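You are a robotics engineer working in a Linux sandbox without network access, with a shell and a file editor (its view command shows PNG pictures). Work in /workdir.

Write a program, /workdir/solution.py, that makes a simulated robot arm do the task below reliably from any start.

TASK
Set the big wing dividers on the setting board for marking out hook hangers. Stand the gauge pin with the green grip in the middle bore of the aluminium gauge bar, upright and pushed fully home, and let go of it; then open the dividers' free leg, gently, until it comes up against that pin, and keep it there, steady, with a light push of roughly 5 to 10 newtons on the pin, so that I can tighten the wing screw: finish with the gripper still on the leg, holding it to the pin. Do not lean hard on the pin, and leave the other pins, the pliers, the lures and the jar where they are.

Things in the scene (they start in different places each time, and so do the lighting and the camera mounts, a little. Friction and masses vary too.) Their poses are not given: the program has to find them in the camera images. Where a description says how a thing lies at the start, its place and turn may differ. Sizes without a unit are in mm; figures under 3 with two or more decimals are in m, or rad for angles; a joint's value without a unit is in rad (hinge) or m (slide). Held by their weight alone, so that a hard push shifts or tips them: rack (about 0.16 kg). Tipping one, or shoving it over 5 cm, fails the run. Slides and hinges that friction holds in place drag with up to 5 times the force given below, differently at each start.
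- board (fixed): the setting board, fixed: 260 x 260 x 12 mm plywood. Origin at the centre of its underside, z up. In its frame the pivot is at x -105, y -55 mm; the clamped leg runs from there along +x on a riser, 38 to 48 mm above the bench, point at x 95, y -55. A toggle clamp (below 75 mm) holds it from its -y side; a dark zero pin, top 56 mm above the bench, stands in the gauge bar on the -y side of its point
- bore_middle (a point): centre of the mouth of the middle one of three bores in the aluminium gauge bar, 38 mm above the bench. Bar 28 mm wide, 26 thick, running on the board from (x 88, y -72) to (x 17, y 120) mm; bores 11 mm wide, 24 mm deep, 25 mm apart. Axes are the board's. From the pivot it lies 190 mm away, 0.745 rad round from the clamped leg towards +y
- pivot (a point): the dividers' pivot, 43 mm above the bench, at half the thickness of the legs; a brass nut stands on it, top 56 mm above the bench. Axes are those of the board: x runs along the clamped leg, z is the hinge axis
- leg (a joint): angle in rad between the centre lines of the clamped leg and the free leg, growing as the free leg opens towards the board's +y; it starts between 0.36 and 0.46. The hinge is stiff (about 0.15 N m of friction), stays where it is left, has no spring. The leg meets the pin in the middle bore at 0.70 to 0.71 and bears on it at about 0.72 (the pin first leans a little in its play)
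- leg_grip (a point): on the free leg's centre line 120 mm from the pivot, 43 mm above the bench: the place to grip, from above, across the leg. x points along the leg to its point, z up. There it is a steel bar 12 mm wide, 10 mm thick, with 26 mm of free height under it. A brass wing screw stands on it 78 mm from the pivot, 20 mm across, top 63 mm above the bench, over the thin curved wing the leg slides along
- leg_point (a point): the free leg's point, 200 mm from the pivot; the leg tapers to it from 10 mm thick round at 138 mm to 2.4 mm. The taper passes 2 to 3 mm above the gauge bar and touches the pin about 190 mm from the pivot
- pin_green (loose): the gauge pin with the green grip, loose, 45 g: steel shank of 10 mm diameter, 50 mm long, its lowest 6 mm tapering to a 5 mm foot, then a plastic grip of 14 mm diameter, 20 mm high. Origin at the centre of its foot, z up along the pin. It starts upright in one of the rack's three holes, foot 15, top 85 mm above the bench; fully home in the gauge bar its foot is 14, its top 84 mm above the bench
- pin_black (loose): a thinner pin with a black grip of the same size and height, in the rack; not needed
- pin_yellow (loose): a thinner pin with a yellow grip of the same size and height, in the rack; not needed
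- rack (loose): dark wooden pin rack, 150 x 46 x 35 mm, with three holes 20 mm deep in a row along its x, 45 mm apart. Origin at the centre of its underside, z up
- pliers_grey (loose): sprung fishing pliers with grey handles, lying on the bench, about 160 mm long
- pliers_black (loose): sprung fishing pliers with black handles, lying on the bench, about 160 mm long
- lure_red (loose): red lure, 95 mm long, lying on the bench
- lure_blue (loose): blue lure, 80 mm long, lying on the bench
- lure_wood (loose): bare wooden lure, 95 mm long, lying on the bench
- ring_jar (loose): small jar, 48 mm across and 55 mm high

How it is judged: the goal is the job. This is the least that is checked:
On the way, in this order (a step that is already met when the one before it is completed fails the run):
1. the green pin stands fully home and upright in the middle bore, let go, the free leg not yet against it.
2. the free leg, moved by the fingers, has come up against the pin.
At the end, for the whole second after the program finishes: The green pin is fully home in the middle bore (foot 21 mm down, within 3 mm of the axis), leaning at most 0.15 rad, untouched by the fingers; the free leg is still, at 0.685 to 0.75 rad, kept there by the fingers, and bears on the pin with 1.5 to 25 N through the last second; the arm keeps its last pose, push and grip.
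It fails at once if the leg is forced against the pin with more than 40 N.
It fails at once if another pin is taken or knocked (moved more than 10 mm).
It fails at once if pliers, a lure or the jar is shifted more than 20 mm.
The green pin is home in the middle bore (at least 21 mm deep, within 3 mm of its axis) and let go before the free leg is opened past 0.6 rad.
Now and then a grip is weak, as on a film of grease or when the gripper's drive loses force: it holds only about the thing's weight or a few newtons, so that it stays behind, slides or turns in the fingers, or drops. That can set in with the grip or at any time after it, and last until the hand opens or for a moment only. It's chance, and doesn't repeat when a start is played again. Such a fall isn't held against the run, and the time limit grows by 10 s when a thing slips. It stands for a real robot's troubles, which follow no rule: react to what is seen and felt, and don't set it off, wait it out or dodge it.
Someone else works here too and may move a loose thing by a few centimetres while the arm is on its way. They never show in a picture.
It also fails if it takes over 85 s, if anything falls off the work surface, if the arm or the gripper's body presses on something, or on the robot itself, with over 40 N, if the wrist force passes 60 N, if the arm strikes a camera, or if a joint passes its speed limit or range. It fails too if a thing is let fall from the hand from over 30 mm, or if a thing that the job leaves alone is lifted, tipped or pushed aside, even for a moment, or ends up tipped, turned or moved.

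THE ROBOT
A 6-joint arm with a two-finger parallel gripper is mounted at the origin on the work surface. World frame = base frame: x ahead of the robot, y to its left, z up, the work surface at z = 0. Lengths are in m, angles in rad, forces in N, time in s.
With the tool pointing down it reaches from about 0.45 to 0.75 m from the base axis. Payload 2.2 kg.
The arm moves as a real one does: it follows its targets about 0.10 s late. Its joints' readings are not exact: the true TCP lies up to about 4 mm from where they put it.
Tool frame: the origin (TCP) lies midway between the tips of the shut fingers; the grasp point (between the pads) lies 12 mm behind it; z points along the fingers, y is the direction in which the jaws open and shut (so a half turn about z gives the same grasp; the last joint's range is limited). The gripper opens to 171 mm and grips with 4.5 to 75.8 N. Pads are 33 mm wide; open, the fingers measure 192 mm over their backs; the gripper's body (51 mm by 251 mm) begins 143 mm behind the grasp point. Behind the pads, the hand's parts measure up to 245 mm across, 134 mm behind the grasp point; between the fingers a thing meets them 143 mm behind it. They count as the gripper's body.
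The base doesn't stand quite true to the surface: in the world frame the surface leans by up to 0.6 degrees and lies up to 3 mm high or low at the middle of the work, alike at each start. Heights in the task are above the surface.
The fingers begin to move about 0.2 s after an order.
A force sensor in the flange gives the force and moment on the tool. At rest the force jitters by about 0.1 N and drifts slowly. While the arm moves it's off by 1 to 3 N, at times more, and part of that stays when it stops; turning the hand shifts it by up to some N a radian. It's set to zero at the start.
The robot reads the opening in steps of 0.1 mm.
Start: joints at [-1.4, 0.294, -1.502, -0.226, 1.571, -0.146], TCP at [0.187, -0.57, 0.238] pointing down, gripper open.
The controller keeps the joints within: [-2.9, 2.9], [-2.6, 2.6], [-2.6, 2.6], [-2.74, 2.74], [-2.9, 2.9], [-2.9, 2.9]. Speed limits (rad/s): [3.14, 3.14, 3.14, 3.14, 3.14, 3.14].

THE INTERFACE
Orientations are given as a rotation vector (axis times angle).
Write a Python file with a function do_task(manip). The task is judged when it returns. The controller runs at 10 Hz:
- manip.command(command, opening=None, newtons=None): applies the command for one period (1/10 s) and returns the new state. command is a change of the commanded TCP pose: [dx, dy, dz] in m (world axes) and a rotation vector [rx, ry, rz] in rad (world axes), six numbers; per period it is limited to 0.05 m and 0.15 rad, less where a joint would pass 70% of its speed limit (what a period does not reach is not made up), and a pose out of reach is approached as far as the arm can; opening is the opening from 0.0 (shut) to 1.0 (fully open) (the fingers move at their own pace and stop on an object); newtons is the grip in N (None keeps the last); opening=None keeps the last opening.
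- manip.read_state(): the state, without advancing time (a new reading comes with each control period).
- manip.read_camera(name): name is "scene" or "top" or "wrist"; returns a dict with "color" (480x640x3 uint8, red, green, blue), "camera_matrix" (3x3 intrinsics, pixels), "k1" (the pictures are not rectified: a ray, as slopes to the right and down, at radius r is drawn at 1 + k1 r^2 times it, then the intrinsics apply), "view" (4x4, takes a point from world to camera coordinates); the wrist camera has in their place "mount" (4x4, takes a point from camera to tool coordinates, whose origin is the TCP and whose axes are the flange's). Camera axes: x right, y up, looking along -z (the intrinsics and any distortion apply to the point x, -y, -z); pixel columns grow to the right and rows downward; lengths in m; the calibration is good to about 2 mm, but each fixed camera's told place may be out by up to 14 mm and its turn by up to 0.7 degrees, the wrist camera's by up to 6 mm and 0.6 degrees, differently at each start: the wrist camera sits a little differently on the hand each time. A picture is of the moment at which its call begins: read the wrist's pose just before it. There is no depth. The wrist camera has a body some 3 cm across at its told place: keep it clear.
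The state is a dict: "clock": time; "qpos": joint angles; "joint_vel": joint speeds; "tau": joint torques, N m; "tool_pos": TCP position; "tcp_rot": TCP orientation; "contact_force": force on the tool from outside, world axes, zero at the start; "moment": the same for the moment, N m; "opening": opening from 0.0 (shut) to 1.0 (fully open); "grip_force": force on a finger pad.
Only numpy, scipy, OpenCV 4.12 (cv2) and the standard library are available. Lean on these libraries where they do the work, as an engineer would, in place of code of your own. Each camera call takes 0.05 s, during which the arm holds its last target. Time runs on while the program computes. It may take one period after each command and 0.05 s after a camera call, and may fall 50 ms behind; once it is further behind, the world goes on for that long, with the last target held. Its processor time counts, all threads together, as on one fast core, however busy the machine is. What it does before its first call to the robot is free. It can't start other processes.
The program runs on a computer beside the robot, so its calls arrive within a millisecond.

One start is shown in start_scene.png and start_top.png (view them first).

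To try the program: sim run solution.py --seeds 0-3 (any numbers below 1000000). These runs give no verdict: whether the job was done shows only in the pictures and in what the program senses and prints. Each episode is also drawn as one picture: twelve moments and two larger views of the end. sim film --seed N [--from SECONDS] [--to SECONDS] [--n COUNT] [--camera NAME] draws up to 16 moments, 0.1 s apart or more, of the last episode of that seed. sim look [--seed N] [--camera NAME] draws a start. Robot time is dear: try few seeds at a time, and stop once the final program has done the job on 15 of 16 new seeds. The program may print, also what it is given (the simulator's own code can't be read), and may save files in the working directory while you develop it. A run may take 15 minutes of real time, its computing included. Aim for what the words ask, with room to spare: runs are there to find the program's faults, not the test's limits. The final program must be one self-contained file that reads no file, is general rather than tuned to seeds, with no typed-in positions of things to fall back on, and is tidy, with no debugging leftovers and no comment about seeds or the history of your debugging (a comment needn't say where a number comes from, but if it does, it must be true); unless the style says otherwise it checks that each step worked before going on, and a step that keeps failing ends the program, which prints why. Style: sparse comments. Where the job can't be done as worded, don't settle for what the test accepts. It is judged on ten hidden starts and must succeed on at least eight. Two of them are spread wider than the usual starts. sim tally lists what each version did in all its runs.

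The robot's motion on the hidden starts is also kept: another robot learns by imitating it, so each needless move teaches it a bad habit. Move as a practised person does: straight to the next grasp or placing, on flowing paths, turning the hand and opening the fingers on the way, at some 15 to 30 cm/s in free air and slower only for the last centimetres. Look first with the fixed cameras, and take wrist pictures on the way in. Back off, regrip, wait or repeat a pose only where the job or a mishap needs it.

View /workdir/start_scene.png

View /workdir/start_top.png

```bash
cd /workdir; ls -la; sim --help; sim run --help; sim look --help; sim film --help; nproc; python3 -c "import cv2,scipy,numpy;print(cv2.__version__,scipy.__version__,numpy.__version__)"
```

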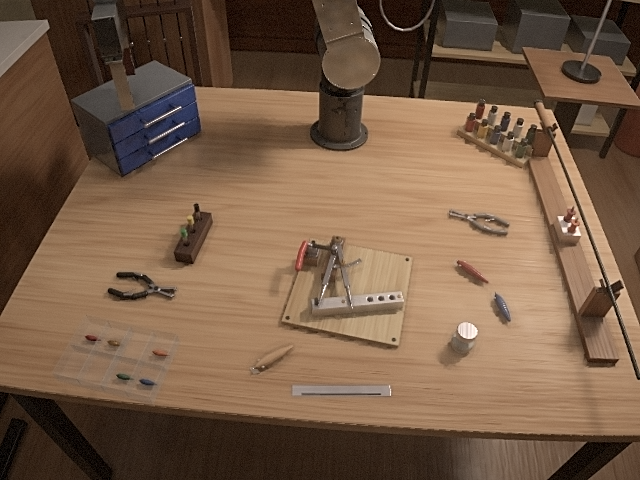

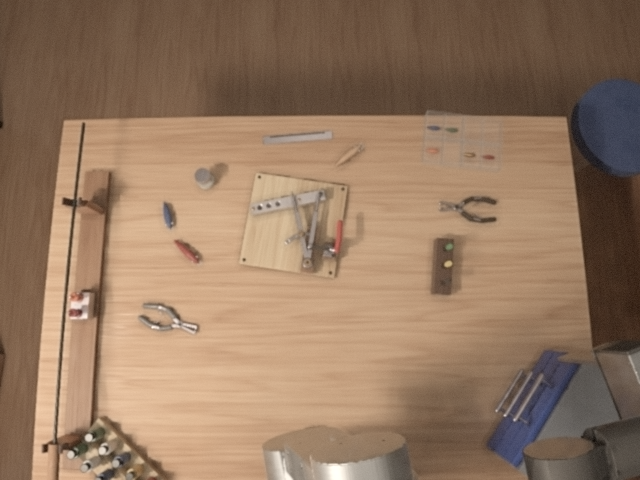

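```text
total 840
drwxr-xr-x  3 agent agent   4096 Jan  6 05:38 .
drwxr-xr-x 23 root  root    4096 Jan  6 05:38 ..
drwxr-xr-x  2 agent agent   4096 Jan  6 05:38 pics
-rw-r--r--  1 agent agent 457539 Jan  1  1970 start_scene.png
-rw-r--r--  1 agent agent 386344 Jan  1  1970 start_top.png
usage: sim [-h] {run,look,film,tally} ...

positional arguments:
  {run,look,film,tally}

options:
  -h, --help            show this help message and exit
usage: sim run [-h] [--seeds SEEDS] [--film] program

positional arguments:
  program

options:
  -h, --help     show this help message and exit
  --seeds SEEDS
  --film
usage: sim look [-h] [--seed SEED] [--camera CAMERA]

options:
  -h, --help       show this help message and exit
  --seed SEED
  --camera CAMERA
usage: sim film [-h] [--seed SEED] [--from START] [--to STOP] [--n N]
                [--camera CAMERA]

options:
  -h, --help       show this help message and exit
  --seed SEED
  --from START
  --to STOP
  --n N
  --camera CAMERA
4
4.12.0 1.16.1 2.3.5
```

```bash
cd /workdir; for s in 0 1 2 3 4 5; do sim look --seed $s --camera top; done; sim look --seed 0 --camera wrist; sim look --seed 1; ls -la pics; sim tally
```

```text
picture: /workdir/pics/look_1.png
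picture: /workdir/pics/look_2.png
picture: /workdir/pics/look_3.png
picture: /workdir/pics/look_4.png
picture: /workdir/pics/look_5.png
picture: /workdir/pics/look_6.png
picture: /workdir/pics/look_7.png
picture: /workdir/pics/look_8.png
total 3168
drwxr-xr-x 2 agent agent   4096 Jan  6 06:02 .
drwxr-xr-x 3 agent agent   4096 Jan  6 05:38 ..
-rw-r--r-- 1 agent agent 388795 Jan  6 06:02 look_1.png
-rw-r--r-- 1 agent agent 391891 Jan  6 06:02 look_2.png
-rw-r--r-- 1 agent agent 397544 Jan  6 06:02 look_3.png
-rw-r--r-- 1 agent agent 390294 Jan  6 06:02 look_4.png
-rw-r--r-- 1 agent agent 385993 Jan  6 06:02 look_5.png
-rw-r--r-- 1 agent agent 389762 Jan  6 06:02 look_6.png
-rw-r--r-- 1 agent agent 436529 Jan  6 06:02 look_7.png
-rw-r--r-- 1 agent agent 434709 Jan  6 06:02 look_8.png
no runs yet
```

```bash
cd /workdir; python3 -c "
import cv2,numpy as np
I=[cv2.imread(f'pics/look_{i}.png') for i in range(1,9)]
print([i.shape for i in I])
cv2.imwrite('/tmp/m.png',np.vstack([np.hstack(I[0:3]),np.hstack(I[3:6]),np.hstack([I[6],I[7],I[7]*0])]))"
```

View /tmp/m.png

```text
[(480, 640, 3), (480, 640, 3), (480, 640, 3), (480, 640, 3), (480, 640, 3), (480, 640, 3), (480, 640, 3), (480, 640, 3)]
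```

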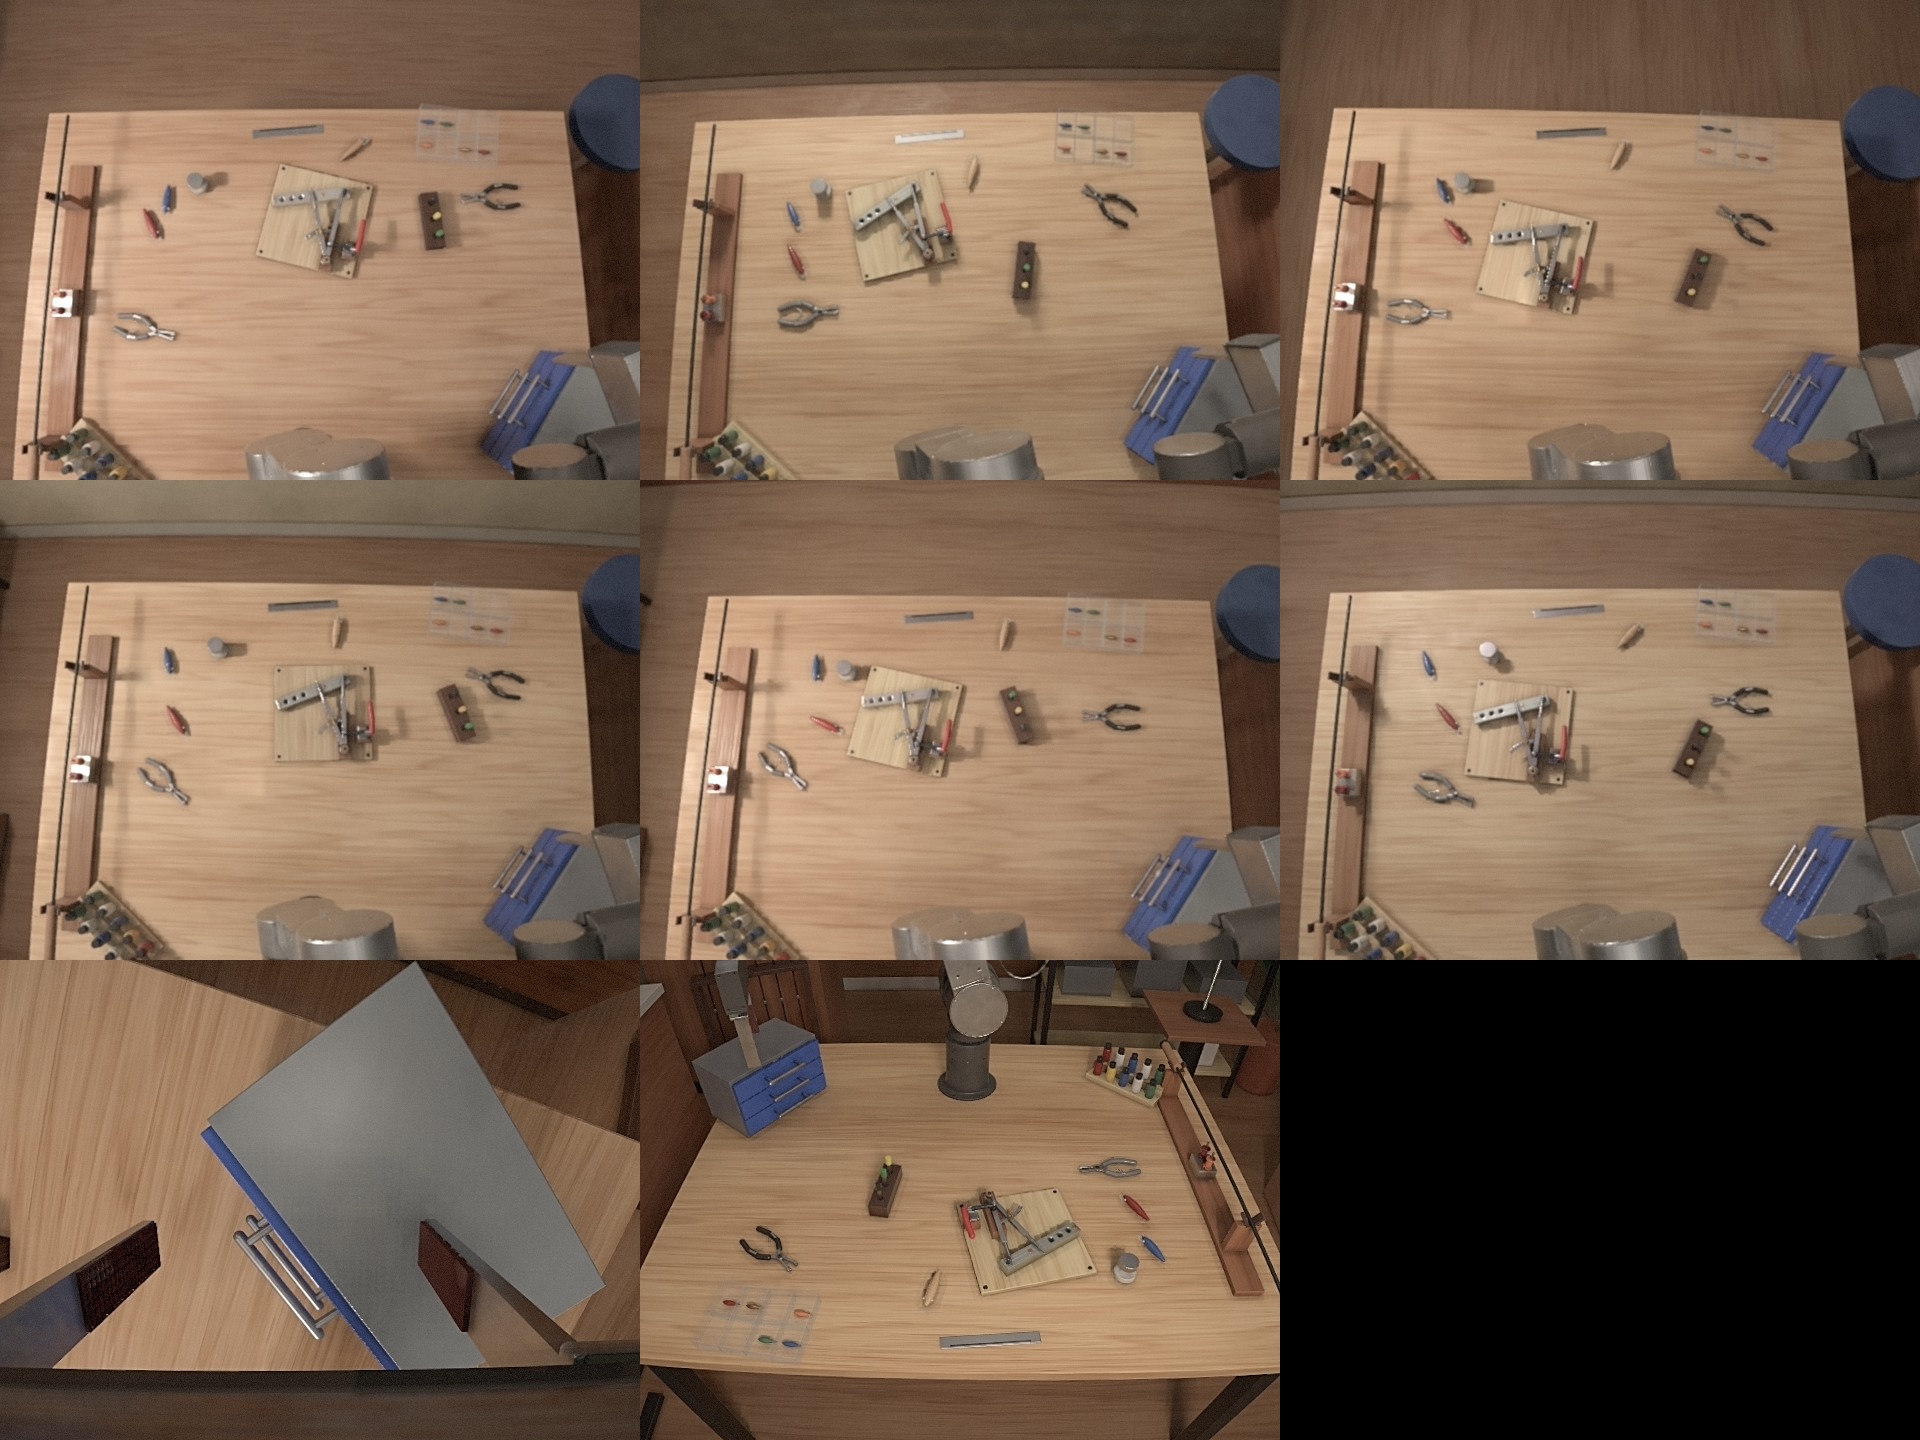

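```bash
cd /workdir; mkdir -p dev data; cat > dev/grab.py <<'E'
import numpy as np, pickle, time
def do_task(manip):
    s=manip.read_state()
    d={n:manip.read_camera(n) for n in ("top","scene","wrist")}
    d['state']=s
    np.set_printoptions(precision=4,suppress=True)
    print(s)
    for n in ("top","scene","wrist"): print(n,{k:v for k,v in d[n].items() if k!='color'})
    pickle.dump(d,open(f'data/start_{time.time_ns()}.pkl','wb'))
E
sim run dev/grab.py --seeds 0-1; ls data; sim tally
```

```text
seed 0: ran (1.45 s)
  peaks (forces smoothed over 0.04 s; joint_speed as a share of its limit): {'wrist_N': 0.11, 'joint_speed': 0.0}
  printed:
    {'clock': 0.0, 'qpos': array([-1.4004,  0.2943, -1.5125, -0.2203,  1.5709, -0.1463]), 'joint_vel': array([-0.0021, -0.0002,  0.    , -0.0009, -0.0025, -0.0002]), 'tau': array([  0.1184, -45.8454,  28.0213,  -6.3147,  -0.0334,   0.0021]), 'tool_pos': array([ 0.1859, -0.5646,  0.2322]), 'tcp_rot': array([-2.535 ,  1.8368,  0.0176]), 'contact_force': array([0., 0., 0.]), 'moment': array([-0.    , -0.0005,  0.0003]), 'grip_force': 0.0, 'opening': 1.0002450122506126}
    top {'camera_matrix': array([[449.8775,   0.    , 320.396 ],
           [  0.    , 449.8775, 240.6039],
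           [  0.    ,   0.    ,   1.    ]]), 'k1': -0.07066308912438157, 'view': array([[-0.013 , -0.9999, -0.0073, -0.0322],
           [ 0.9843, -0.0141,  0.1758, -0.5673],
           [-0.1759, -0.0049,  0.9844, -1.1015],
           [ 0.    ,  0.    ,  0.    ,  1.    ]])}
    scene {'camera_matrix': array([[518.2466,   0.    , 319.6248],
           [  0.    , 518.2466, 239.9012],
           [  0.    ,   0.    ,   1.    ]]), 'k1': -0.1348732944561024, 'view': array([[-0.0461,  0.9987,  0.02  ,  0.0446],
           [-0.7353, -0.0474,  0.6761,  0.3586],
           [ 0.6762,  0.0165,  0.7365, -1.6402],
           [ 0.    ,  0.    ,  0.    ,  1.    ]])}
    wrist {'camera_matrix': array([[377.3767,   0.    , 323.1944],
           [  0.    , 377.3767, 240.2547],
           [  0.    ,   0.    ,   1.    ]]), 'k1': -0.04812952283802031, 'mount': array([[-0.    ,  0.9749,  0.2225,  0.0789],
           [ 1.    , -0.0002,  0.0008,  0.0253],
           [ 0.0008,  0.2225, -0.9749, -0.2395],
           [ 0.    ,  0.    ,  0.    ,  1.    ]])}
seed 1: ran (1.45 s)
  peaks (forces smoothed over 0.04 s; joint_speed as a share of its limit): {'wrist_N': 0.11, 'joint_speed': 0.0}
  printed:
    {'clock': 0.0, 'qpos': array([-1.4004,  0.2943, -1.5125, -0.2203,  1.5709, -0.1463]), 'joint_vel': array([-0.0026,  0.0002,  0.0001, -0.0006, -0.0011,  0.0005]), 'tau': array([  0.1196, -45.8524,  28.0239,  -6.3139,  -0.0275,   0.0049]), 'tool_pos': array([ 0.1859, -0.5646,  0.2322]), 'tcp_rot': array([-2.535 ,  1.8368,  0.0176]), 'contact_force': array([0., 0., 0.]), 'moment': array([0.0054, 0.0036, 0.002 ]), 'grip_force': 0.0, 'opening': 1.0002450122506126}
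    top {'camera_matrix': array([[449.8775,   0.    , 320.396 ],
           [  0.    , 449.8775, 240.6039],
           [  0.    ,   0.    ,   1.    ]]), 'k1': -0.07066308912438157, 'view': array([[-0.0196, -0.9996, -0.0183, -0.0036],
           [ 0.9826, -0.0227,  0.1844, -0.5529],
           [-0.1848, -0.0143,  0.9827, -1.1162],
           [ 0.    ,  0.    ,  0.    ,  1.    ]])}
    scene {'camera_matrix': array([[518.2466,   0.    , 319.6248],
           [  0.    , 518.2466, 239.9012],
           [  0.    ,   0.    ,   1.    ]]), 'k1': -0.1348732944561024, 'view': array([[-0.015 ,  0.9997,  0.0192,  0.0223],
           [-0.7277, -0.0241,  0.6854,  0.3749],
           [ 0.6857, -0.0037,  0.7279, -1.6154],
           [ 0.    ,  0.    ,  0.    ,  1.    ]])}
    wrist {'camera_matrix': array([[377.3767,   0.    , 323.1944],
           [  0.    , 377.3767, 240.2547],
           [  0.    ,   0.    ,   1.    ]]), 'k1': -0.04812952283802031, 'mount': array([[-0.    ,  0.9749,  0.2225,  0.0789],
           [ 1.    , -0.0002,  0.0008,  0.0253],
           [ 0.0008,  0.2225, -0.9749, -0.2395],
           [ 0.    ,  0.    ,  0.    ,  1.    ]])}
2 run
start_1799215780756060569.pkl
start_1799215780834284665.pkl
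version 1, dev/grab.py: 2 runs, on seeds 0-1; peak wrist force 0 N, highest fall 0 mm, largest shift of a thing to be left alone 0 mm
The program as it stands hasn't run.
```

```bash
cd /workdir; mv data/start_1799215780756060569.pkl data/s0.pkl; mv data/start_1799215780834284665.pkl data/s1.pkl
mkdir -p looks; for s in $(seq 0 23); do for c in top wrist scene; do f=$(sim look --seed $s --camera $c | awk '{print $2}'); mv $f looks/${c}_$s.png; done; done; ls looks | wc -l
python3 -c "
import cv2,numpy as np,pickle
d=pickle.load(open('data/s0.pkl','rb'))
a=cv2.resize(d['top']['color'][150:290,240:470,::-1],None,fx=6,fy=6,interpolation=cv2.INTER_CUBIC)
cv2.imwrite('/tmp/a.png',a)
R=[]
for s in range(8):
  w=cv2.imread(f'looks/wrist_{s}.png')
  R.append(cv2.resize(np.hstack([w[240:390,60:180],w[240:390,400:500]]),None,fx=3,fy=3,interpolation=cv2.INTER_CUBIC))
cv2.imwrite('/tmp/b.png',np.vstack([np.hstack(R[:3]),np.hstack(R[3:6])]))
print(np.abs(cv2.imread('looks/wrist_0.png')[...,::-1].astype(int)-d['wrist']['color']).mean())
"
```

View /tmp/a.png

View /tmp/b.png

```text
72
3.406174045138889
```

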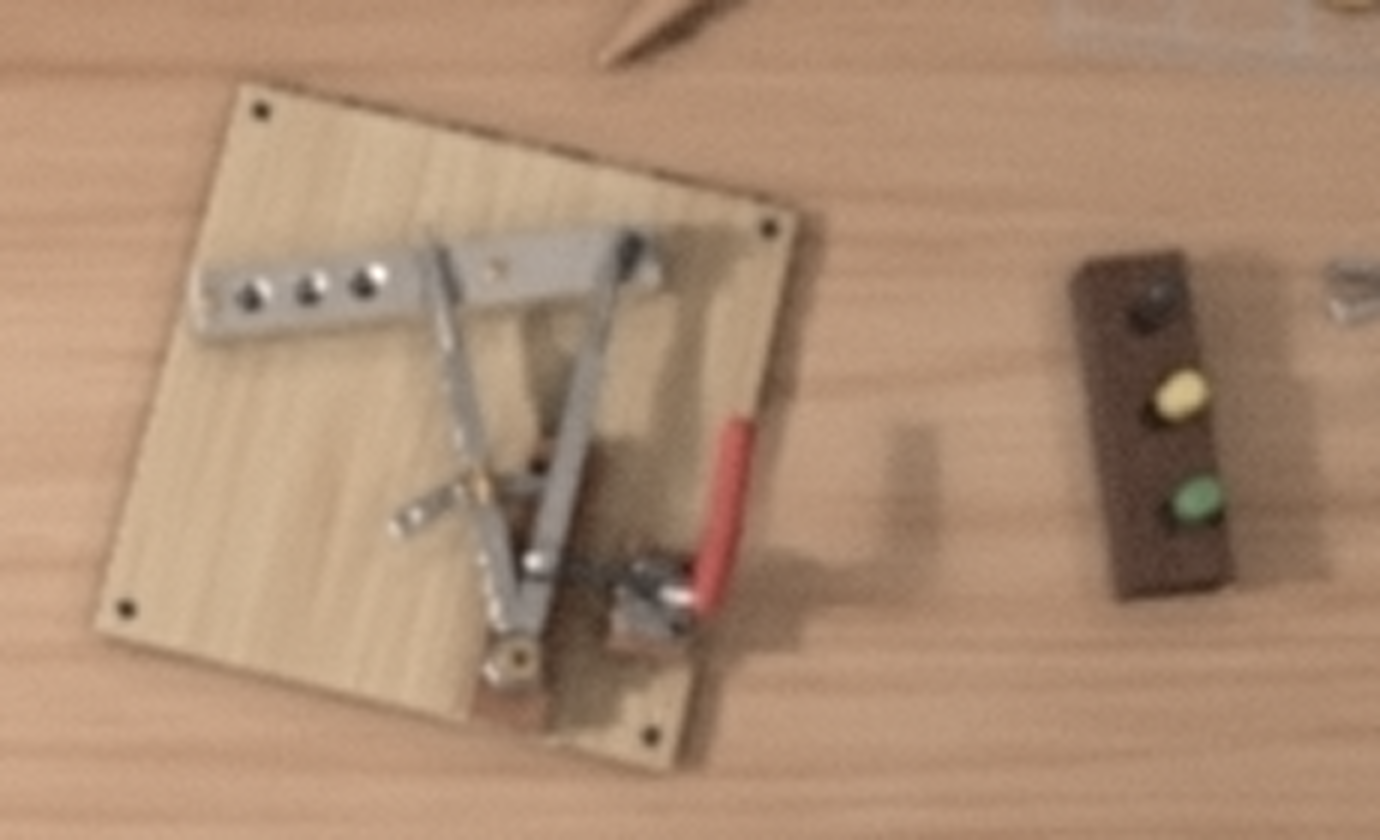

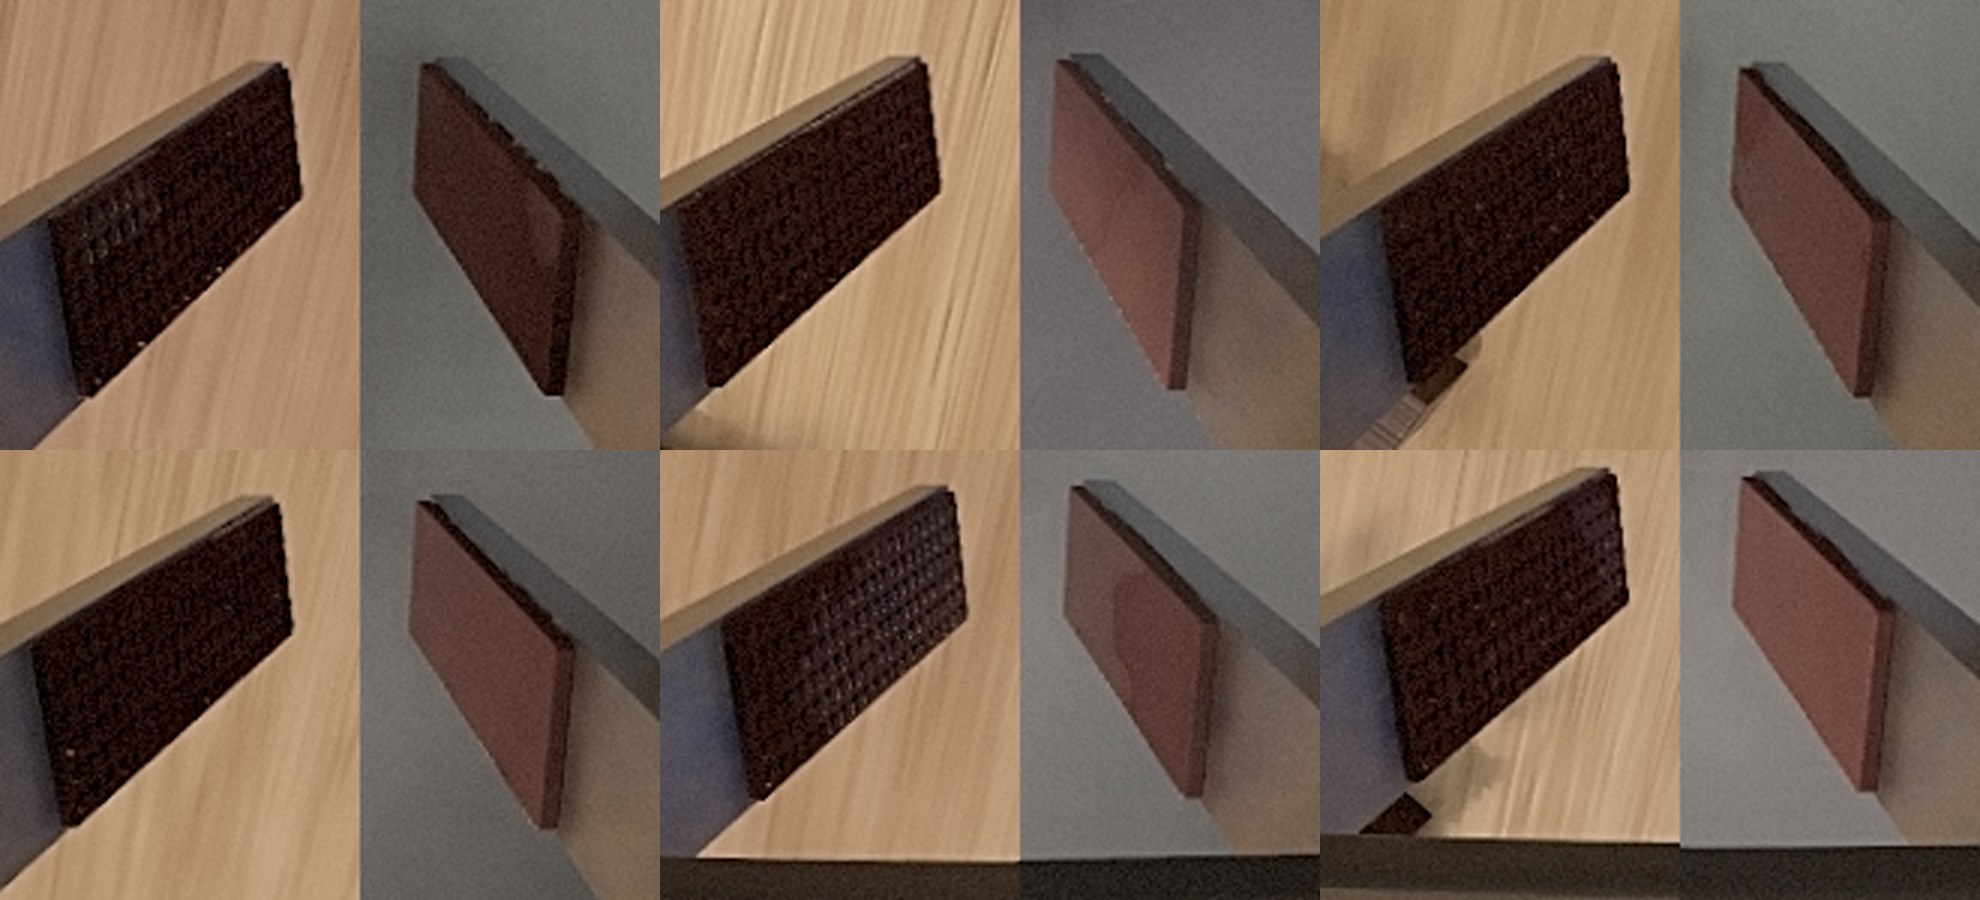

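```bash
cd /workdir; cat > dev/lib.py <<'E'
import cv2, numpy as np
from scipy.spatial.transform import Rotation as Rot
from scipy.spatial import cKDTree
from scipy.optimize import least_squares
FLIP = np.diag([1.0, -1.0, -1.0, 1.0])
def pose(pos, rot):
    T = np.eye(4); T[:3,:3]=rot.as_matrix(); T[:3,3]=pos; return T
def apply(T,p): return np.asarray(p,float) @ T[:3,:3].T + T[:3,3]
class View:
    def __init__(self, shot, T):
        self.rgb, self.K, self.k1, self.T = shot["color"], np.asarray(shot["camera_matrix"]), shot["k1"], T
    def project(self, p):
        c = (np.asarray(p,float) - self.T[:3,3]) @ self.T[:3,:3]
        s = c[...,:2]/np.maximum(c[...,2:],1e-3)
        s = s*(1+self.k1*np.minimum((s*s).sum(-1,keepdims=True),2.0))
        return s*self.K[[0,1],[0,1]]+self.K[:2,2]
    def ray(self, px):
        d=(np.asarray(px,float)-self.K[:2,2])/self.K[[0,1],[0,1]]
        s=d
        for _ in range(6): s=d/(1+self.k1*(s*s).sum(-1,keepdims=True))
        r=np.concatenate([s,np.ones_like(s[...,:1])],-1)@self.T[:3,:3].T
        return r/np.linalg.norm(r,axis=-1,keepdims=True)
    def at_height(self,px,z):
        r=self.ray(px); return self.T[:3,3]+r*(z-self.T[2,3])/r[...,2:]
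    def sample(self,p):
        px=self.project(p).astype(np.float32)
        return cv2.remap(self.rgb,px,None,cv2.INTER_LINEAR).astype(np.float32)
def fixed(shot): return View(shot,np.linalg.inv(shot['view'])@FLIP)
def dark_dots(v):
    g=cv2.cvtColor(v.rgb,cv2.COLOR_RGB2GRAY)
    g=cv2.GaussianBlur(g,(0,0),0.7).astype(np.float32)
    ring=np.zeros((9,9),np.uint8); cv2.circle(ring,(4,4),3,1,1)
    lo=cv2.erode(g,ring)
    sc=(lo-g)/(lo+10)
    n,lab,st,c=cv2.connectedComponentsWithStats((sc>0.1).astype(np.uint8))
    return c[1:],sc
E
cat > dev/t1.py <<'E'
import sys; sys.path.insert(0,'dev')
from lib import *; import pickle
np.set_printoptions(precision=4,suppress=True)
d=pickle.load(open('data/s0.pkl','rb'))
v=fixed(d['top'])
px=np.array([[261,110],[769,229],[651,736],[126,608]])/6+[240-.42,150-.42]
P=v.at_height(px,0.012); print(P,np.linalg.norm(P-np.roll(P,1,0),axis=1))
w=View(d['wrist'],d['wrist']['mount']@FLIP)
for y,px in((-.0855,np.array([[288,66],[302,197],[92,397],[62,218]])/3+[60-.33,240-.33]),(.0855,np.array([[421,66],[413,191],[546,394],[567,217]])/3+[280-.33,240-.33])):
    r=w.ray(px); print(w.T[:3,3]+r*(y-w.T[1,3])/r[:,1:2])
T=[]
for s in range(24):
    v.rgb=cv2.imread(f'looks/top_{s}.png')[...,::-1].copy()
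    c,sc=dark_dots(v); im=v.rgb[...,::-1].copy()
    for p in c: cv2.circle(im,tuple(p.round().astype(int)),4,(255,0,0),1)
    T.append(im[110:360,150:520])
cv2.imwrite('/tmp/a.png',np.vstack([np.hstack(T[i:i+4]) for i in range(0,24,4)]))
E
python3 dev/t1.py
```

View /tmp/a.png

```text
[[ 0.7769  0.0596  0.012 ]
 [ 0.7171 -0.1697  0.012 ]
 [ 0.4886 -0.111   0.012 ]
 [ 0.5482  0.1186  0.012 ]] [0.2361 0.237  0.2359 0.2372]
[[ 0.0102 -0.0855 -0.0022]
 [-0.0206 -0.0855 -0.0022]
 [-0.021  -0.0855 -0.0831]
 [ 0.0095 -0.0855 -0.083 ]]
[[ 0.0136  0.0855 -0.0136]
 [-0.0142  0.0855 -0.0134]
 [-0.0128  0.0855 -0.0938]
 [ 0.0153  0.0855 -0.0948]]
```

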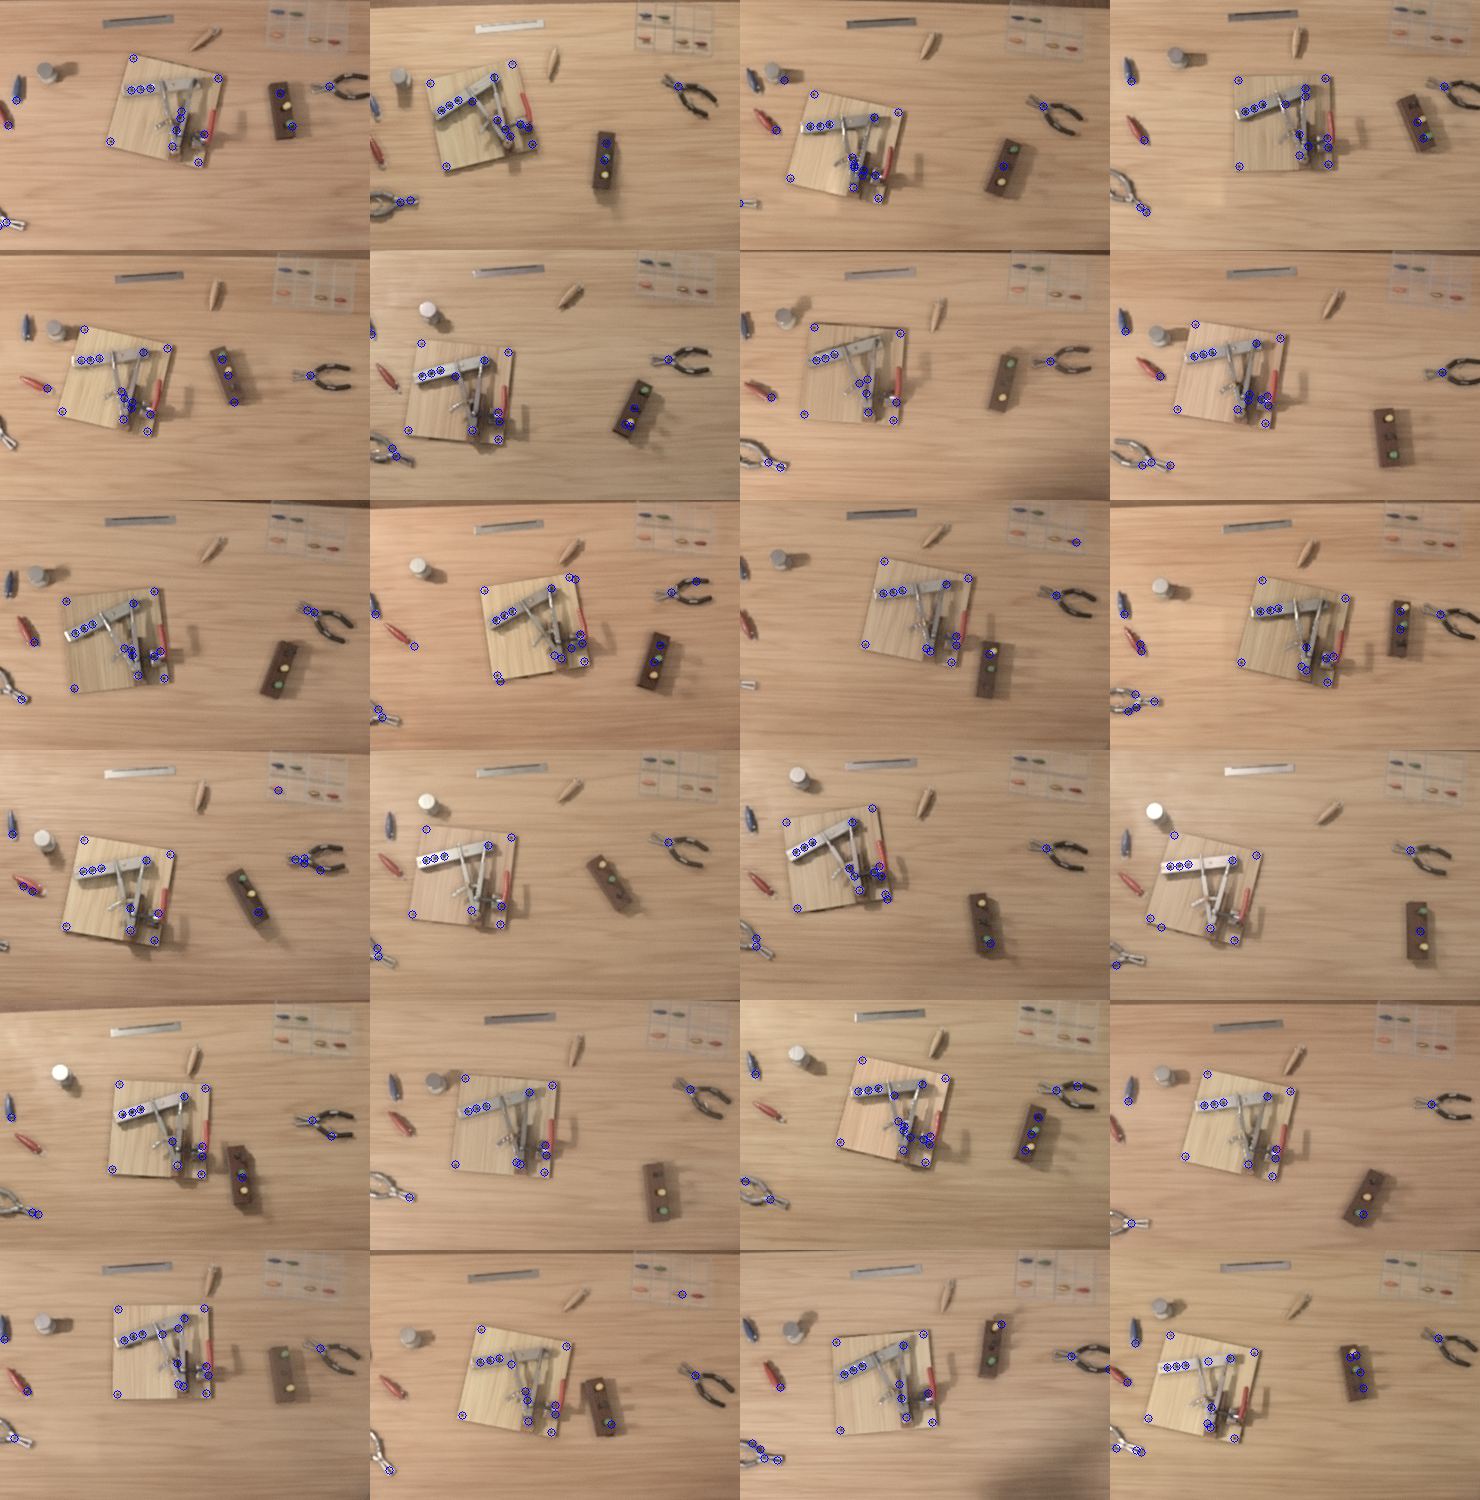

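```bash
cd /workdir; for s in $(seq 24 59); do for c in wrist top; do f=$(sim look --seed $s --camera $c | awk '{print $2}'); mv $f looks/${c}_$s.png; done; done
cat >> dev/lib.py <<'E'
from scipy.ndimage import gaussian_filter1d
def unit(v): return v/np.linalg.norm(v,axis=-1,keepdims=True)
def find_edges(image, px, normal, reach):
    steps=np.arange(-reach,reach+.01,.25)
    grid=(px[:,None]+steps[:,None]*normal[:,None]).astype(np.float32)
    prof=cv2.remap(image,grid,None,cv2.INTER_LINEAR,borderMode=cv2.BORDER_REPLICATE)
    slope=gaussian_filter1d(prof,3,axis=1,order=1,mode='nearest')*4
    slope=np.linalg.norm(slope,axis=2) if slope.ndim==3 else -slope
    k=slope.argmax(1)
    return px+steps[k,None]*normal, slope.max(1)
def pad_fit(shot,half,prior=1.0,XL=-0.0147,ZT=-0.005):
    told=shot['mount']@FLIP
    rgb=shot['color'].astype(np.float32)
    r,g,b=np.moveaxis(np.log(cv2.GaussianBlur(rgb,(0,0),1.2)+8),2,0)
    mask=cv2.morphologyEx(((r-g>0.2)&(r+b-2*g>0.2)).astype(np.float32),cv2.MORPH_OPEN,np.ones((3,3)))
    mask=cv2.morphologyEx(mask,cv2.MORPH_CLOSE,np.ones((5,5)))
    P=[];O=[];A=[]
    for y in(-half,half):
        for x in np.linspace(-.011,.011,20): P.append((x,y,ZT));O.append((0,0,1));A.append((1,0,0))
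        for z in np.linspace(ZT-.005,ZT-.07,40): P.append((XL,y,z));O.append((-1,0,0));A.append((0,0,1))
    P,O,A=map(np.array,(P,O,A))
    def mount(q): return told@pose(q[:3],Rot.from_rotvec(q[3:]))
    q=np.zeros(6)
    for im,reach in((mask,20),(mask,6),(rgb,3),(rgb,2)):
        v=View(shot,mount(q)); px=v.project(P)
        n=unit(v.project(P+1e-3*A)-px)[:,::-1]*[1,-1]
        n*=np.sign(((v.project(P+1e-3*O)-px)*n).sum(1,keepdims=True))
        e,s=find_edges(im,px,n,reach)
        f=least_squares(lambda q:np.r_[((View(shot,mount(q)).project(P)-e)*n).sum(1),prior*q/np.repeat([.008,.01],3)],q,loss='soft_l1',f_scale=.5,x_scale=.01)
        q=f.x
    return q,f.fun[:-6],e,mask
E
cat > dev/t2.py <<'E'
import sys; sys.path.insert(0,'dev')
from lib import *; import pickle,time
np.set_printoptions(precision=2,suppress=True,linewidth=150)
d=pickle.load(open('data/s0.pkl','rb'))['wrist']
Q=[];R=[]
for s in range(60):
    d['color']=cv2.imread(f'looks/wrist_{s}.png')[...,::-1].copy()
    t=time.process_time();q,r,e,m=pad_fit(d,.0855); Q.append(q);R.append(r)
    print(s,q[:3]*1e3,np.degrees(q[3:]),round(r.std(),2),(abs(r)<.7).mean().round(2),round(time.process_time()-t,3))
Q=np.array(Q)*np.repeat([1e3,57.3],3);print(Q.mean(0),Q.std(0),Q.min(0),Q.max(0));print(np.mean(R,0))
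E
python3 dev/t2.py
```

```text
0 [-4.02 -3.21 -0.24] [0.11 0.49 0.33] 0.13 1.0 0.028
1 [ 2.49 -1.97 -0.93] [0.16 0.2  0.25] 0.21 1.0 0.026
2 [-2.22 -3.9  -3.24] [ 0.02 -0.04 -0.32] 0.14 1.0 0.026
3 [-2.08  0.09  1.39] [0.14 0.34 0.13] 0.16 1.0 0.028
4 [-2.52  1.69 -2.92] [ 0.14  0.1  -0.24] 0.48 0.96 0.025
5 [-2.85  4.9  -2.41] [ 0.02  0.08 -0.22] 0.13 1.0 0.025
6 [-3.07 -1.14  3.1 ] [0.1  0.15 0.23] 0.14 0.99 0.026
7 [-10.07   8.94  11.1 ] [1.5  1.17 1.25] 0.86 0.68 0.027
8 [ 0.85 -1.55 -0.29] [ 0.1  -0.08 -0.35] 0.16 1.0 0.023
9 [-38.03 -31.42  34.66] [-10.35   8.91  -3.96] 1.02 0.57 0.036
10 [-15.23   9.83  -8.24] [ 2.96  3.8  -0.25] 0.69 0.78 0.025
11 [-2.23 -3.62 -4.43] [ 0.1  -0.32 -0.16] 0.17 1.0 0.023
12 [-1.26  1.3   2.94] [ 0.13  0.3  -0.02] 0.15 1.0 0.023
13 [-5.44 -7.82 30.43] [-4.03  1.77 -1.66] 0.86 0.65 0.037
14 [-9.84 -7.69 23.31] [ 0.07  0.62 -1.79] 0.87 0.67 0.035
15 [-3.99 -3.61 16.46] [-1.97  2.48 -2.47] 0.78 0.72 0.032
16 [-39.92 -39.71  31.12] [-11.41   9.38  -4.76] 0.87 0.59 0.035
17 [-14.28  -1.12  17.56] [ 0.39  1.22 -4.15] 0.82 0.62 0.029
18 [-2.56 -4.17  1.87] [ 0.03  0.16 -0.24] 0.18 1.0 0.024
19 [-8.81 -6.29  9.01] [-0.1   0.96 -3.75] 0.62 0.82 0.03
20 [ 0.72 -6.51 21.73] [-1.36  1.09  2.45] 0.85 0.65 0.035
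21 [-0.86  1.5   0.77] [-0.01 -0.21  0.01] 0.13 1.0 0.026
22 [-25.83  15.2   -6.84] [ 3.94  4.84 -0.57] 0.7 0.74 0.025
23 [-18.83  15.65   0.86] [3.67 3.58 1.13] 0.64 0.78 0.03
24 [-12.18  14.09  -4.63] [ 2.21  3.36 -0.22] 0.64 0.81 0.031
25 [ 1.82 -3.07 -1.1 ] [-0.22  0.39  0.3 ] 0.16 1.0 0.025
26 [-10.25  -8.2    8.37] [ 0.3   1.11 -3.26] 0.59 0.8 0.032
27 [-5.94  3.93 -3.22] [0.23 0.16 0.78] 0.7 0.76 0.034
28 [ 1.64  2.42 -2.34] [-0.36 -0.07 -0.03] 0.21 0.99 0.023
29 [-1.71 -3.96  0.76] [-0.07  0.15  0.52] 0.16 1.0 0.026
30 [-2.09 -3.13 -4.06] [-0.32  0.4   0.17] 0.15 1.0 0.028
31 [-5.08  3.    0.01] [ 0.06 -0.24 -0.43] 0.14 1.0 0.027
32 [-23.41  15.24  -1.69] [ 3.81  4.93 -1.14] 0.76 0.71 0.028
33 [-1.67  5.   -0.21] [-0.2   0.21 -0.32] 0.14 1.0 0.027
34 [ 1.79 -3.52 -1.32] [ 0.03 -0.22  0.04] 0.19 0.99 0.022
35 [-3.12 -2.38 -6.03] [0.03 0.38 0.36] 0.14 1.0 0.021
36 [-28.39 -30.    29.29] [-9.62  7.28 -1.49] 0.82 0.65 0.035
37 [ 0.51 -1.29 -4.86] [-0.34 -0.09 -0.12] 0.12 1.0 0.025
38 [-40.93 -37.23  32.74] [-10.97   9.65  -4.34] 1.03 0.52 0.032
39 [-1.43  5.37 -0.72] [ 0.94 -0.37  0.48] 0.5 0.9 0.023
40 [-23.36  18.79  -9.55] [ 4.57  5.45 -0.53] 0.69 0.73 0.026
41 [-0.85  2.79  3.78] [ 0.39 -0.12 -0.1 ] 0.12 1.0 0.03
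42 [ -6.95 -10.69  22.85] [-4.3   2.96 -1.82] 0.9 0.64 0.033
43 [-1.16  3.45  1.17] [-0.19 -0.02 -0.27] 0.13 1.0 0.026
44 [ 2.71 -0.4   2.24] [ 0.5  -0.01  0.02] 0.15 1.0 0.025
45 [-0.45 -2.45 -3.53] [ 0.   -0.17 -0.1 ] 0.13 1.0 0.022
46 [-0.87  2.82  0.58] [-0.33  0.22  0.39] 0.12 1.0 0.025
47 [ 0.62  3.69 -4.42] [ 0.21 -0.39 -0.07] 0.13 1.0 0.022
48 [ 2.29  4.94 -1.35] [-0.29  0.07 -0.09] 0.31 0.97 0.029
49 [-3.79  0.92 26.85] [-1.67  1.78 -0.8 ] 0.81 0.68 0.032
50 [-6.94  0.88 -0.71] [ 0.19  0.85 -0.41] 0.31 0.95 0.026
51 [-0.11  2.1  -5.16] [-0.27  0.37  0.15] 0.16 1.0 0.024
52 [-7.46 13.63 -6.68] [1.99 1.64 3.63] 0.7 0.76 0.026
53 [-10.74  -3.2    7.93] [-0.2   1.02 -3.37] 0.59 0.82 0.029
54 [ 1.54  0.21 -4.75] [-0.38  0.22 -0.08] 0.35 0.93 0.024
55 [0.3  2.97 3.22] [ 0.26 -0.01  0.17] 0.18 1.0 0.023
56 [-0.24  1.9  26.25] [-1.73  1.06 -0.16] 0.73 0.69 0.033
57 [-0.91  2.46  3.76] [ 0.13  0.15 -0.05] 0.21 0.98 0.023
58 [-25.1   -3.94  30.15] [-1.91  5.68 -5.08] 0.92 0.54 0.032
59 [-0.65  2.87 -1.64] [0.2  0.39 0.12] 0.14 1.0 0.021
[-7.04 -1.08  5.15 -0.55  1.49 -0.61] [10.62 10.93 12.1   3.08  2.47  1.63] [-40.93 -39.71  -9.55 -11.41  -0.39  -5.08] [ 2.71 18.79 34.66  4.57  9.65  3.63]
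[-0.01 -0.03  0.   -0.3  -0.08 -0.09 -0.06 -0.23 -0.    0.07  0.02 -0.08 -0.    0.11  0.15 -0.09 -0.02  0.22  0.17  0.06  0.08  0.16  0.06  0.12
  0.13  0.13  0.05 -0.04 -0.04  0.04 -0.    0.07  0.2   0.12  0.07  0.09  0.04  0.14  0.08 -0.01  0.07 -0.02 -0.12  0.   -0.07 -0.05 -0.02 -0.13
 -0.09 -0.11 -0.06 -0.   -0.05 -0.02  0.01 -0.01  0.14 -0.04 -0.14 -0.12  0.16  0.15  0.2   0.16  0.04  0.1   0.06  0.    0.02  0.05  0.01 -0.04
 -0.07 -0.05 -0.03 -0.07 -0.08  0.    0.02  0.19  0.02  0.04 -0.01  0.05 -0.01 -0.06 -0.06 -0.05 -0.14 -0.12 -0.15 -0.11  0.06 -0.03 -0.01 -0.06
 -0.11  0.02 -0.11 -0.01 -0.02  0.03 -0.14 -0.07 -0.06  0.07  0.06  0.06 -0.09 -0.1   0.04  0.1   0.11  0.11  0.07  0.09  0.2   0.16  0.18  0.21]
```

```bash
cd /workdir; cat >> dev/lib.py <<'E'
def pad_fit(shot,half,prior=1.0,XL=-0.0147,ZT=-0.005):
    told=shot['mount']@FLIP
    rgb=shot['color'].astype(np.float32)
    P=[];A=[]
    for y in(-half,half):
        for x in np.linspace(-.013,.013,20): P.append((x,y,ZT));A.append((1,0,0))
        for z in np.linspace(ZT-.002,ZT-.07,30): P.append((XL,y,z));A.append((0,0,1))
    P,A=map(np.array,(P,A))
    v=View(shot,told)
    n=unit(v.project(P+1e-3*A)-v.project(P))[:,::-1]*[1,-1]
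    shifts=np.mgrid[-9:10,-9:10,-6:7:3].reshape(3,-1).T*1e-3
    px=v.project(P-shifts[:,None])
    soft=np.log(cv2.GaussianBlur(rgb,(0,0),1.0)+30)
    a,b=(cv2.remap(soft,(px+k*n).astype(np.float32),None,cv2.INTER_LINEAR) for k in(-2,2))
    sc=np.tanh(np.linalg.norm(a-b,axis=2)/.4).sum(1)
    def mount(q): return pose(q[:3],Rot.identity())@told@pose((0,0,0),Rot.from_rotvec(q[3:]))
    q=np.r_[shifts[sc.argmax()],0,0,0]
    for reach in(4,2):
        px=View(shot,mount(q)).project(P)
        e,s=find_edges(rgb,px,n,reach)
        f=least_squares(lambda q:np.r_[((View(shot,mount(q)).project(P)-e)*n).sum(1),prior*q/np.repeat([.008,.01],3)],q,loss='cauchy',f_scale=.5,x_scale=.01)
        q=f.x
    return q,f.fun[:-6],e,0
E
python3 dev/t2.py
```

```text
0 [ 3.34 -4.35  0.45] [0.08 0.55 0.3 ] 0.15 1.0 0.048
1 [ 2.21  2.38 -0.49] [0.14 0.22 0.25] 0.18 1.0 0.043
2 [ 4.5  -1.84 -2.2 ] [ 0.   -0.1  -0.26] 0.15 1.0 0.038
3 [-0.49 -1.88  1.3 ] [0.16 0.3  0.16] 0.16 1.0 0.04
4 [-1.46 -1.08 -5.71] [0.13 0.07 0.39] 0.14 1.0 0.041
5 [-4.05 -2.79 -3.35] [-0.03  0.07 -0.21] 0.13 1.0 0.039
6 [ 0.24 -2.93  3.16] [0.15 0.13 0.25] 0.14 1.0 0.037
7 [0.32 0.37 0.08] [0.19 0.02 0.28] 0.4 0.95 0.035
8 [ 1.51  0.88 -0.05] [ 0.11 -0.08 -0.33] 0.15 1.0 0.036
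9 [ 0.64 -3.45  0.49] [-0.23 -0.02  0.05] 0.16 1.0 0.042
10 [ 3.37  1.54 -4.3 ] [0.06 0.4  0.19] 0.17 1.0 0.041
11 [ 4.46 -2.08 -3.54] [ 0.11 -0.34 -0.14] 0.16 1.0 0.037
12 [-1.81 -1.64  2.59] [ 0.11  0.38 -0.05] 0.14 1.0 0.039
13 [ 0.62 -3.92  1.51] [-0.15 -0.14 -0.13] 0.15 1.0 0.039
14 [ 2.81 -3.11 -0.18] [-0.05  0.29  0.07] 0.14 1.0 0.036
15 [-1.95  3.96  1.75] [0.61 0.22 0.07] 0.36 0.92 0.042
16 [ 3.   -0.2   1.54] [ 0.2  -0.02 -0.11] 0.13 1.0 0.039
17 [-2.9  -0.35  2.94] [-0.04 -0.03 -0.37] 0.3 0.97 0.036
18 [ 3.58 -2.46  2.71] [ 0.05  0.14 -0.23] 0.17 1.0 0.035
19 [ 2.01  1.3  -0.95] [-0.24  0.19 -0.35] 0.2 0.99 0.037
20 [-0.56 -1.62  0.93] [0.3  0.19 0.2 ] 0.15 1.0 0.034
21 [-1.6  -0.76  0.44] [-0.02 -0.23  0.01] 0.14 1.0 0.035
22 [ 2.79 -1.64 -2.88] [-0.23 -0.06  0.25] 0.13 1.0 0.035
23 [ 0.94 -1.92  3.32] [ 0.37 -0.02 -0.25] 0.14 1.0 0.034
24 [-4.18  2.81 -2.67] [-0.13  0.27  0.24] 0.14 1.0 0.035
25 [ 3.02  1.77 -0.49] [-0.16  0.4   0.3 ] 0.15 1.0 0.036
26 [ 4.4  -1.48 -0.02] [ 0.21  0.49 -0.31] 0.15 1.0 0.035
27 [ 0.15 -4.29 -3.22] [-0.13 -0.22 -0.01] 0.13 1.0 0.036
28 [-1.56  1.56 -2.69] [-0.43 -0.06 -0.06] 0.14 1.0 0.036
29 [ 3.71 -2.    1.55] [-0.07  0.21  0.51] 0.17 1.0 0.033
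30 [ 4.18 -2.02 -3.18] [-0.39  0.39  0.18] 0.16 1.0 0.036
31 [-3.   -5.29 -0.73] [ 0.09 -0.2  -0.46] 0.14 1.0 0.038
32 [-0.23 -1.26  1.62] [-0.    0.34 -0.36] 0.14 1.0 0.037
33 [-4.91 -1.79 -1.4 ] [-0.17  0.24 -0.32] 0.13 1.0 0.042
34 [ 3.72  1.79 -0.49] [ 0.03 -0.23  0.03] 0.2 0.99 0.039
35 [ 3.72 -2.86 -5.23] [0.02 0.32 0.37] 0.15 1.0 0.036
36 [ 0.47 -3.06 -3.37] [-0.45  0.04  0.17] 0.12 1.0 0.039
37 [ 2.28  0.31 -4.55] [-0.32 -0.05 -0.14] 0.13 1.0 0.034
38 [ 2.89 -2.54  0.34] [ 0.09  0.12 -0.22] 0.14 1.0 0.036
39 [-2.71 -3.62 -1.32] [0.28 0.07 0.2 ] 0.49 0.92 0.037
40 [ 0.75  2.52 -5.55] [0.13 0.23 0.28] 0.12 1.0 0.041
41 [-3.59 -0.65  3.09] [ 0.39 -0.16 -0.07] 0.13 1.0 0.036
42 [ 1.06  1.35 -0.72] [-0.17  0.    0.23] 0.18 1.0 0.037
43 [-3.62 -1.05  0.39] [-0.19 -0.05 -0.26] 0.12 1.0 0.038
44 [-0.25  2.89  2.24] [ 0.53 -0.05  0.04] 0.14 1.0 0.036
45 [ 3.19 -0.43 -2.93] [ 0.   -0.17 -0.09] 0.13 1.0 0.033
46 [-2.7  -0.86 -0.19] [-0.37  0.2   0.35] 0.13 1.0 0.035
47 [-2.43  0.62 -5.06] [ 0.16 -0.39 -0.08] 0.14 1.0 0.034
48 [-4.16  2.18 -2.33] [-0.39  0.1  -0.08] 0.3 0.96 0.034
49 [-2.62 -3.89 -0.53] [0.15 0.25 0.21] 0.22 0.99 0.033
50 [ 0.11 -4.81 -0.3 ] [-0.07  0.41 -0.27] 0.23 0.98 0.035
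51 [-0.98  0.01 -5.56] [-0.25  0.35  0.17] 0.16 1.0 0.036
52 [ 3.36 -0.83 -5.98] [0.25 0.17 0.05] 0.14 1.0 0.035
53 [-1.12 -1.33 -3.59] [-0.13  0.38 -0.1 ] 0.15 1.0 0.036
54 [ 0.87  1.79 -4.65] [-0.38  0.17 -0.06] 0.4 0.93 0.035
55 [-3.69  0.2   2.43] [0.29 0.02 0.15] 0.17 1.0 0.035
56 [-3.02 -2.97 -2.86] [-0.27  0.02 -0.15] 0.14 1.0 0.037
57 [-3.08 -0.88  3.18] [ 0.09  0.14 -0.05] 0.18 0.99 0.036
58 [-3.14  1.14 -0.86] [ 0.14 -0.04  0.26] 0.13 1.0 0.038
59 [-2.29 -0.39 -2.15] [0.14 0.34 0.16] 0.15 1.0 0.036
[ 0.1  -0.92 -0.97  0.    0.1   0.01] [2.73 2.14 2.61 0.23 0.21 0.23] [-4.91 -5.29 -5.98 -0.45 -0.39 -0.46] [4.5  3.96 3.32 0.61 0.55 0.51]
[ 0.12  0.05 -0.11 -0.11  0.16 -0.09 -0.09  0.08  0.04 -0.1  -0.06  0.19 -0.08 -0.1   0.07  0.09 -0.1  -0.08  0.23 -0.05  0.01 -0.01 -0.01  0.05
  0.03  0.02  0.06  0.07  0.02  0.05  0.05 -0.04 -0.05 -0.09 -0.02 -0.01 -0.03  0.02  0.02  0.03 -0.02 -0.02 -0.07  0.01 -0.01  0.02 -0.   -0.02
  0.08  0.02 -0.02 -0.02  0.    0.03  0.   -0.03  0.01  0.02  0.02 -0.    0.   -0.02  0.    0.01 -0.01  0.    0.    0.01 -0.02  0.   -0.01 -0.03
  0.03 -0.01 -0.03  0.   -0.02  0.01  0.01  0.01 -0.04  0.   -0.04  0.03 -0.   -0.01 -0.08 -0.01 -0.02  0.01  0.03  0.01  0.02  0.03  0.04  0.05
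  0.01  0.02 -0.01  0.03]
```

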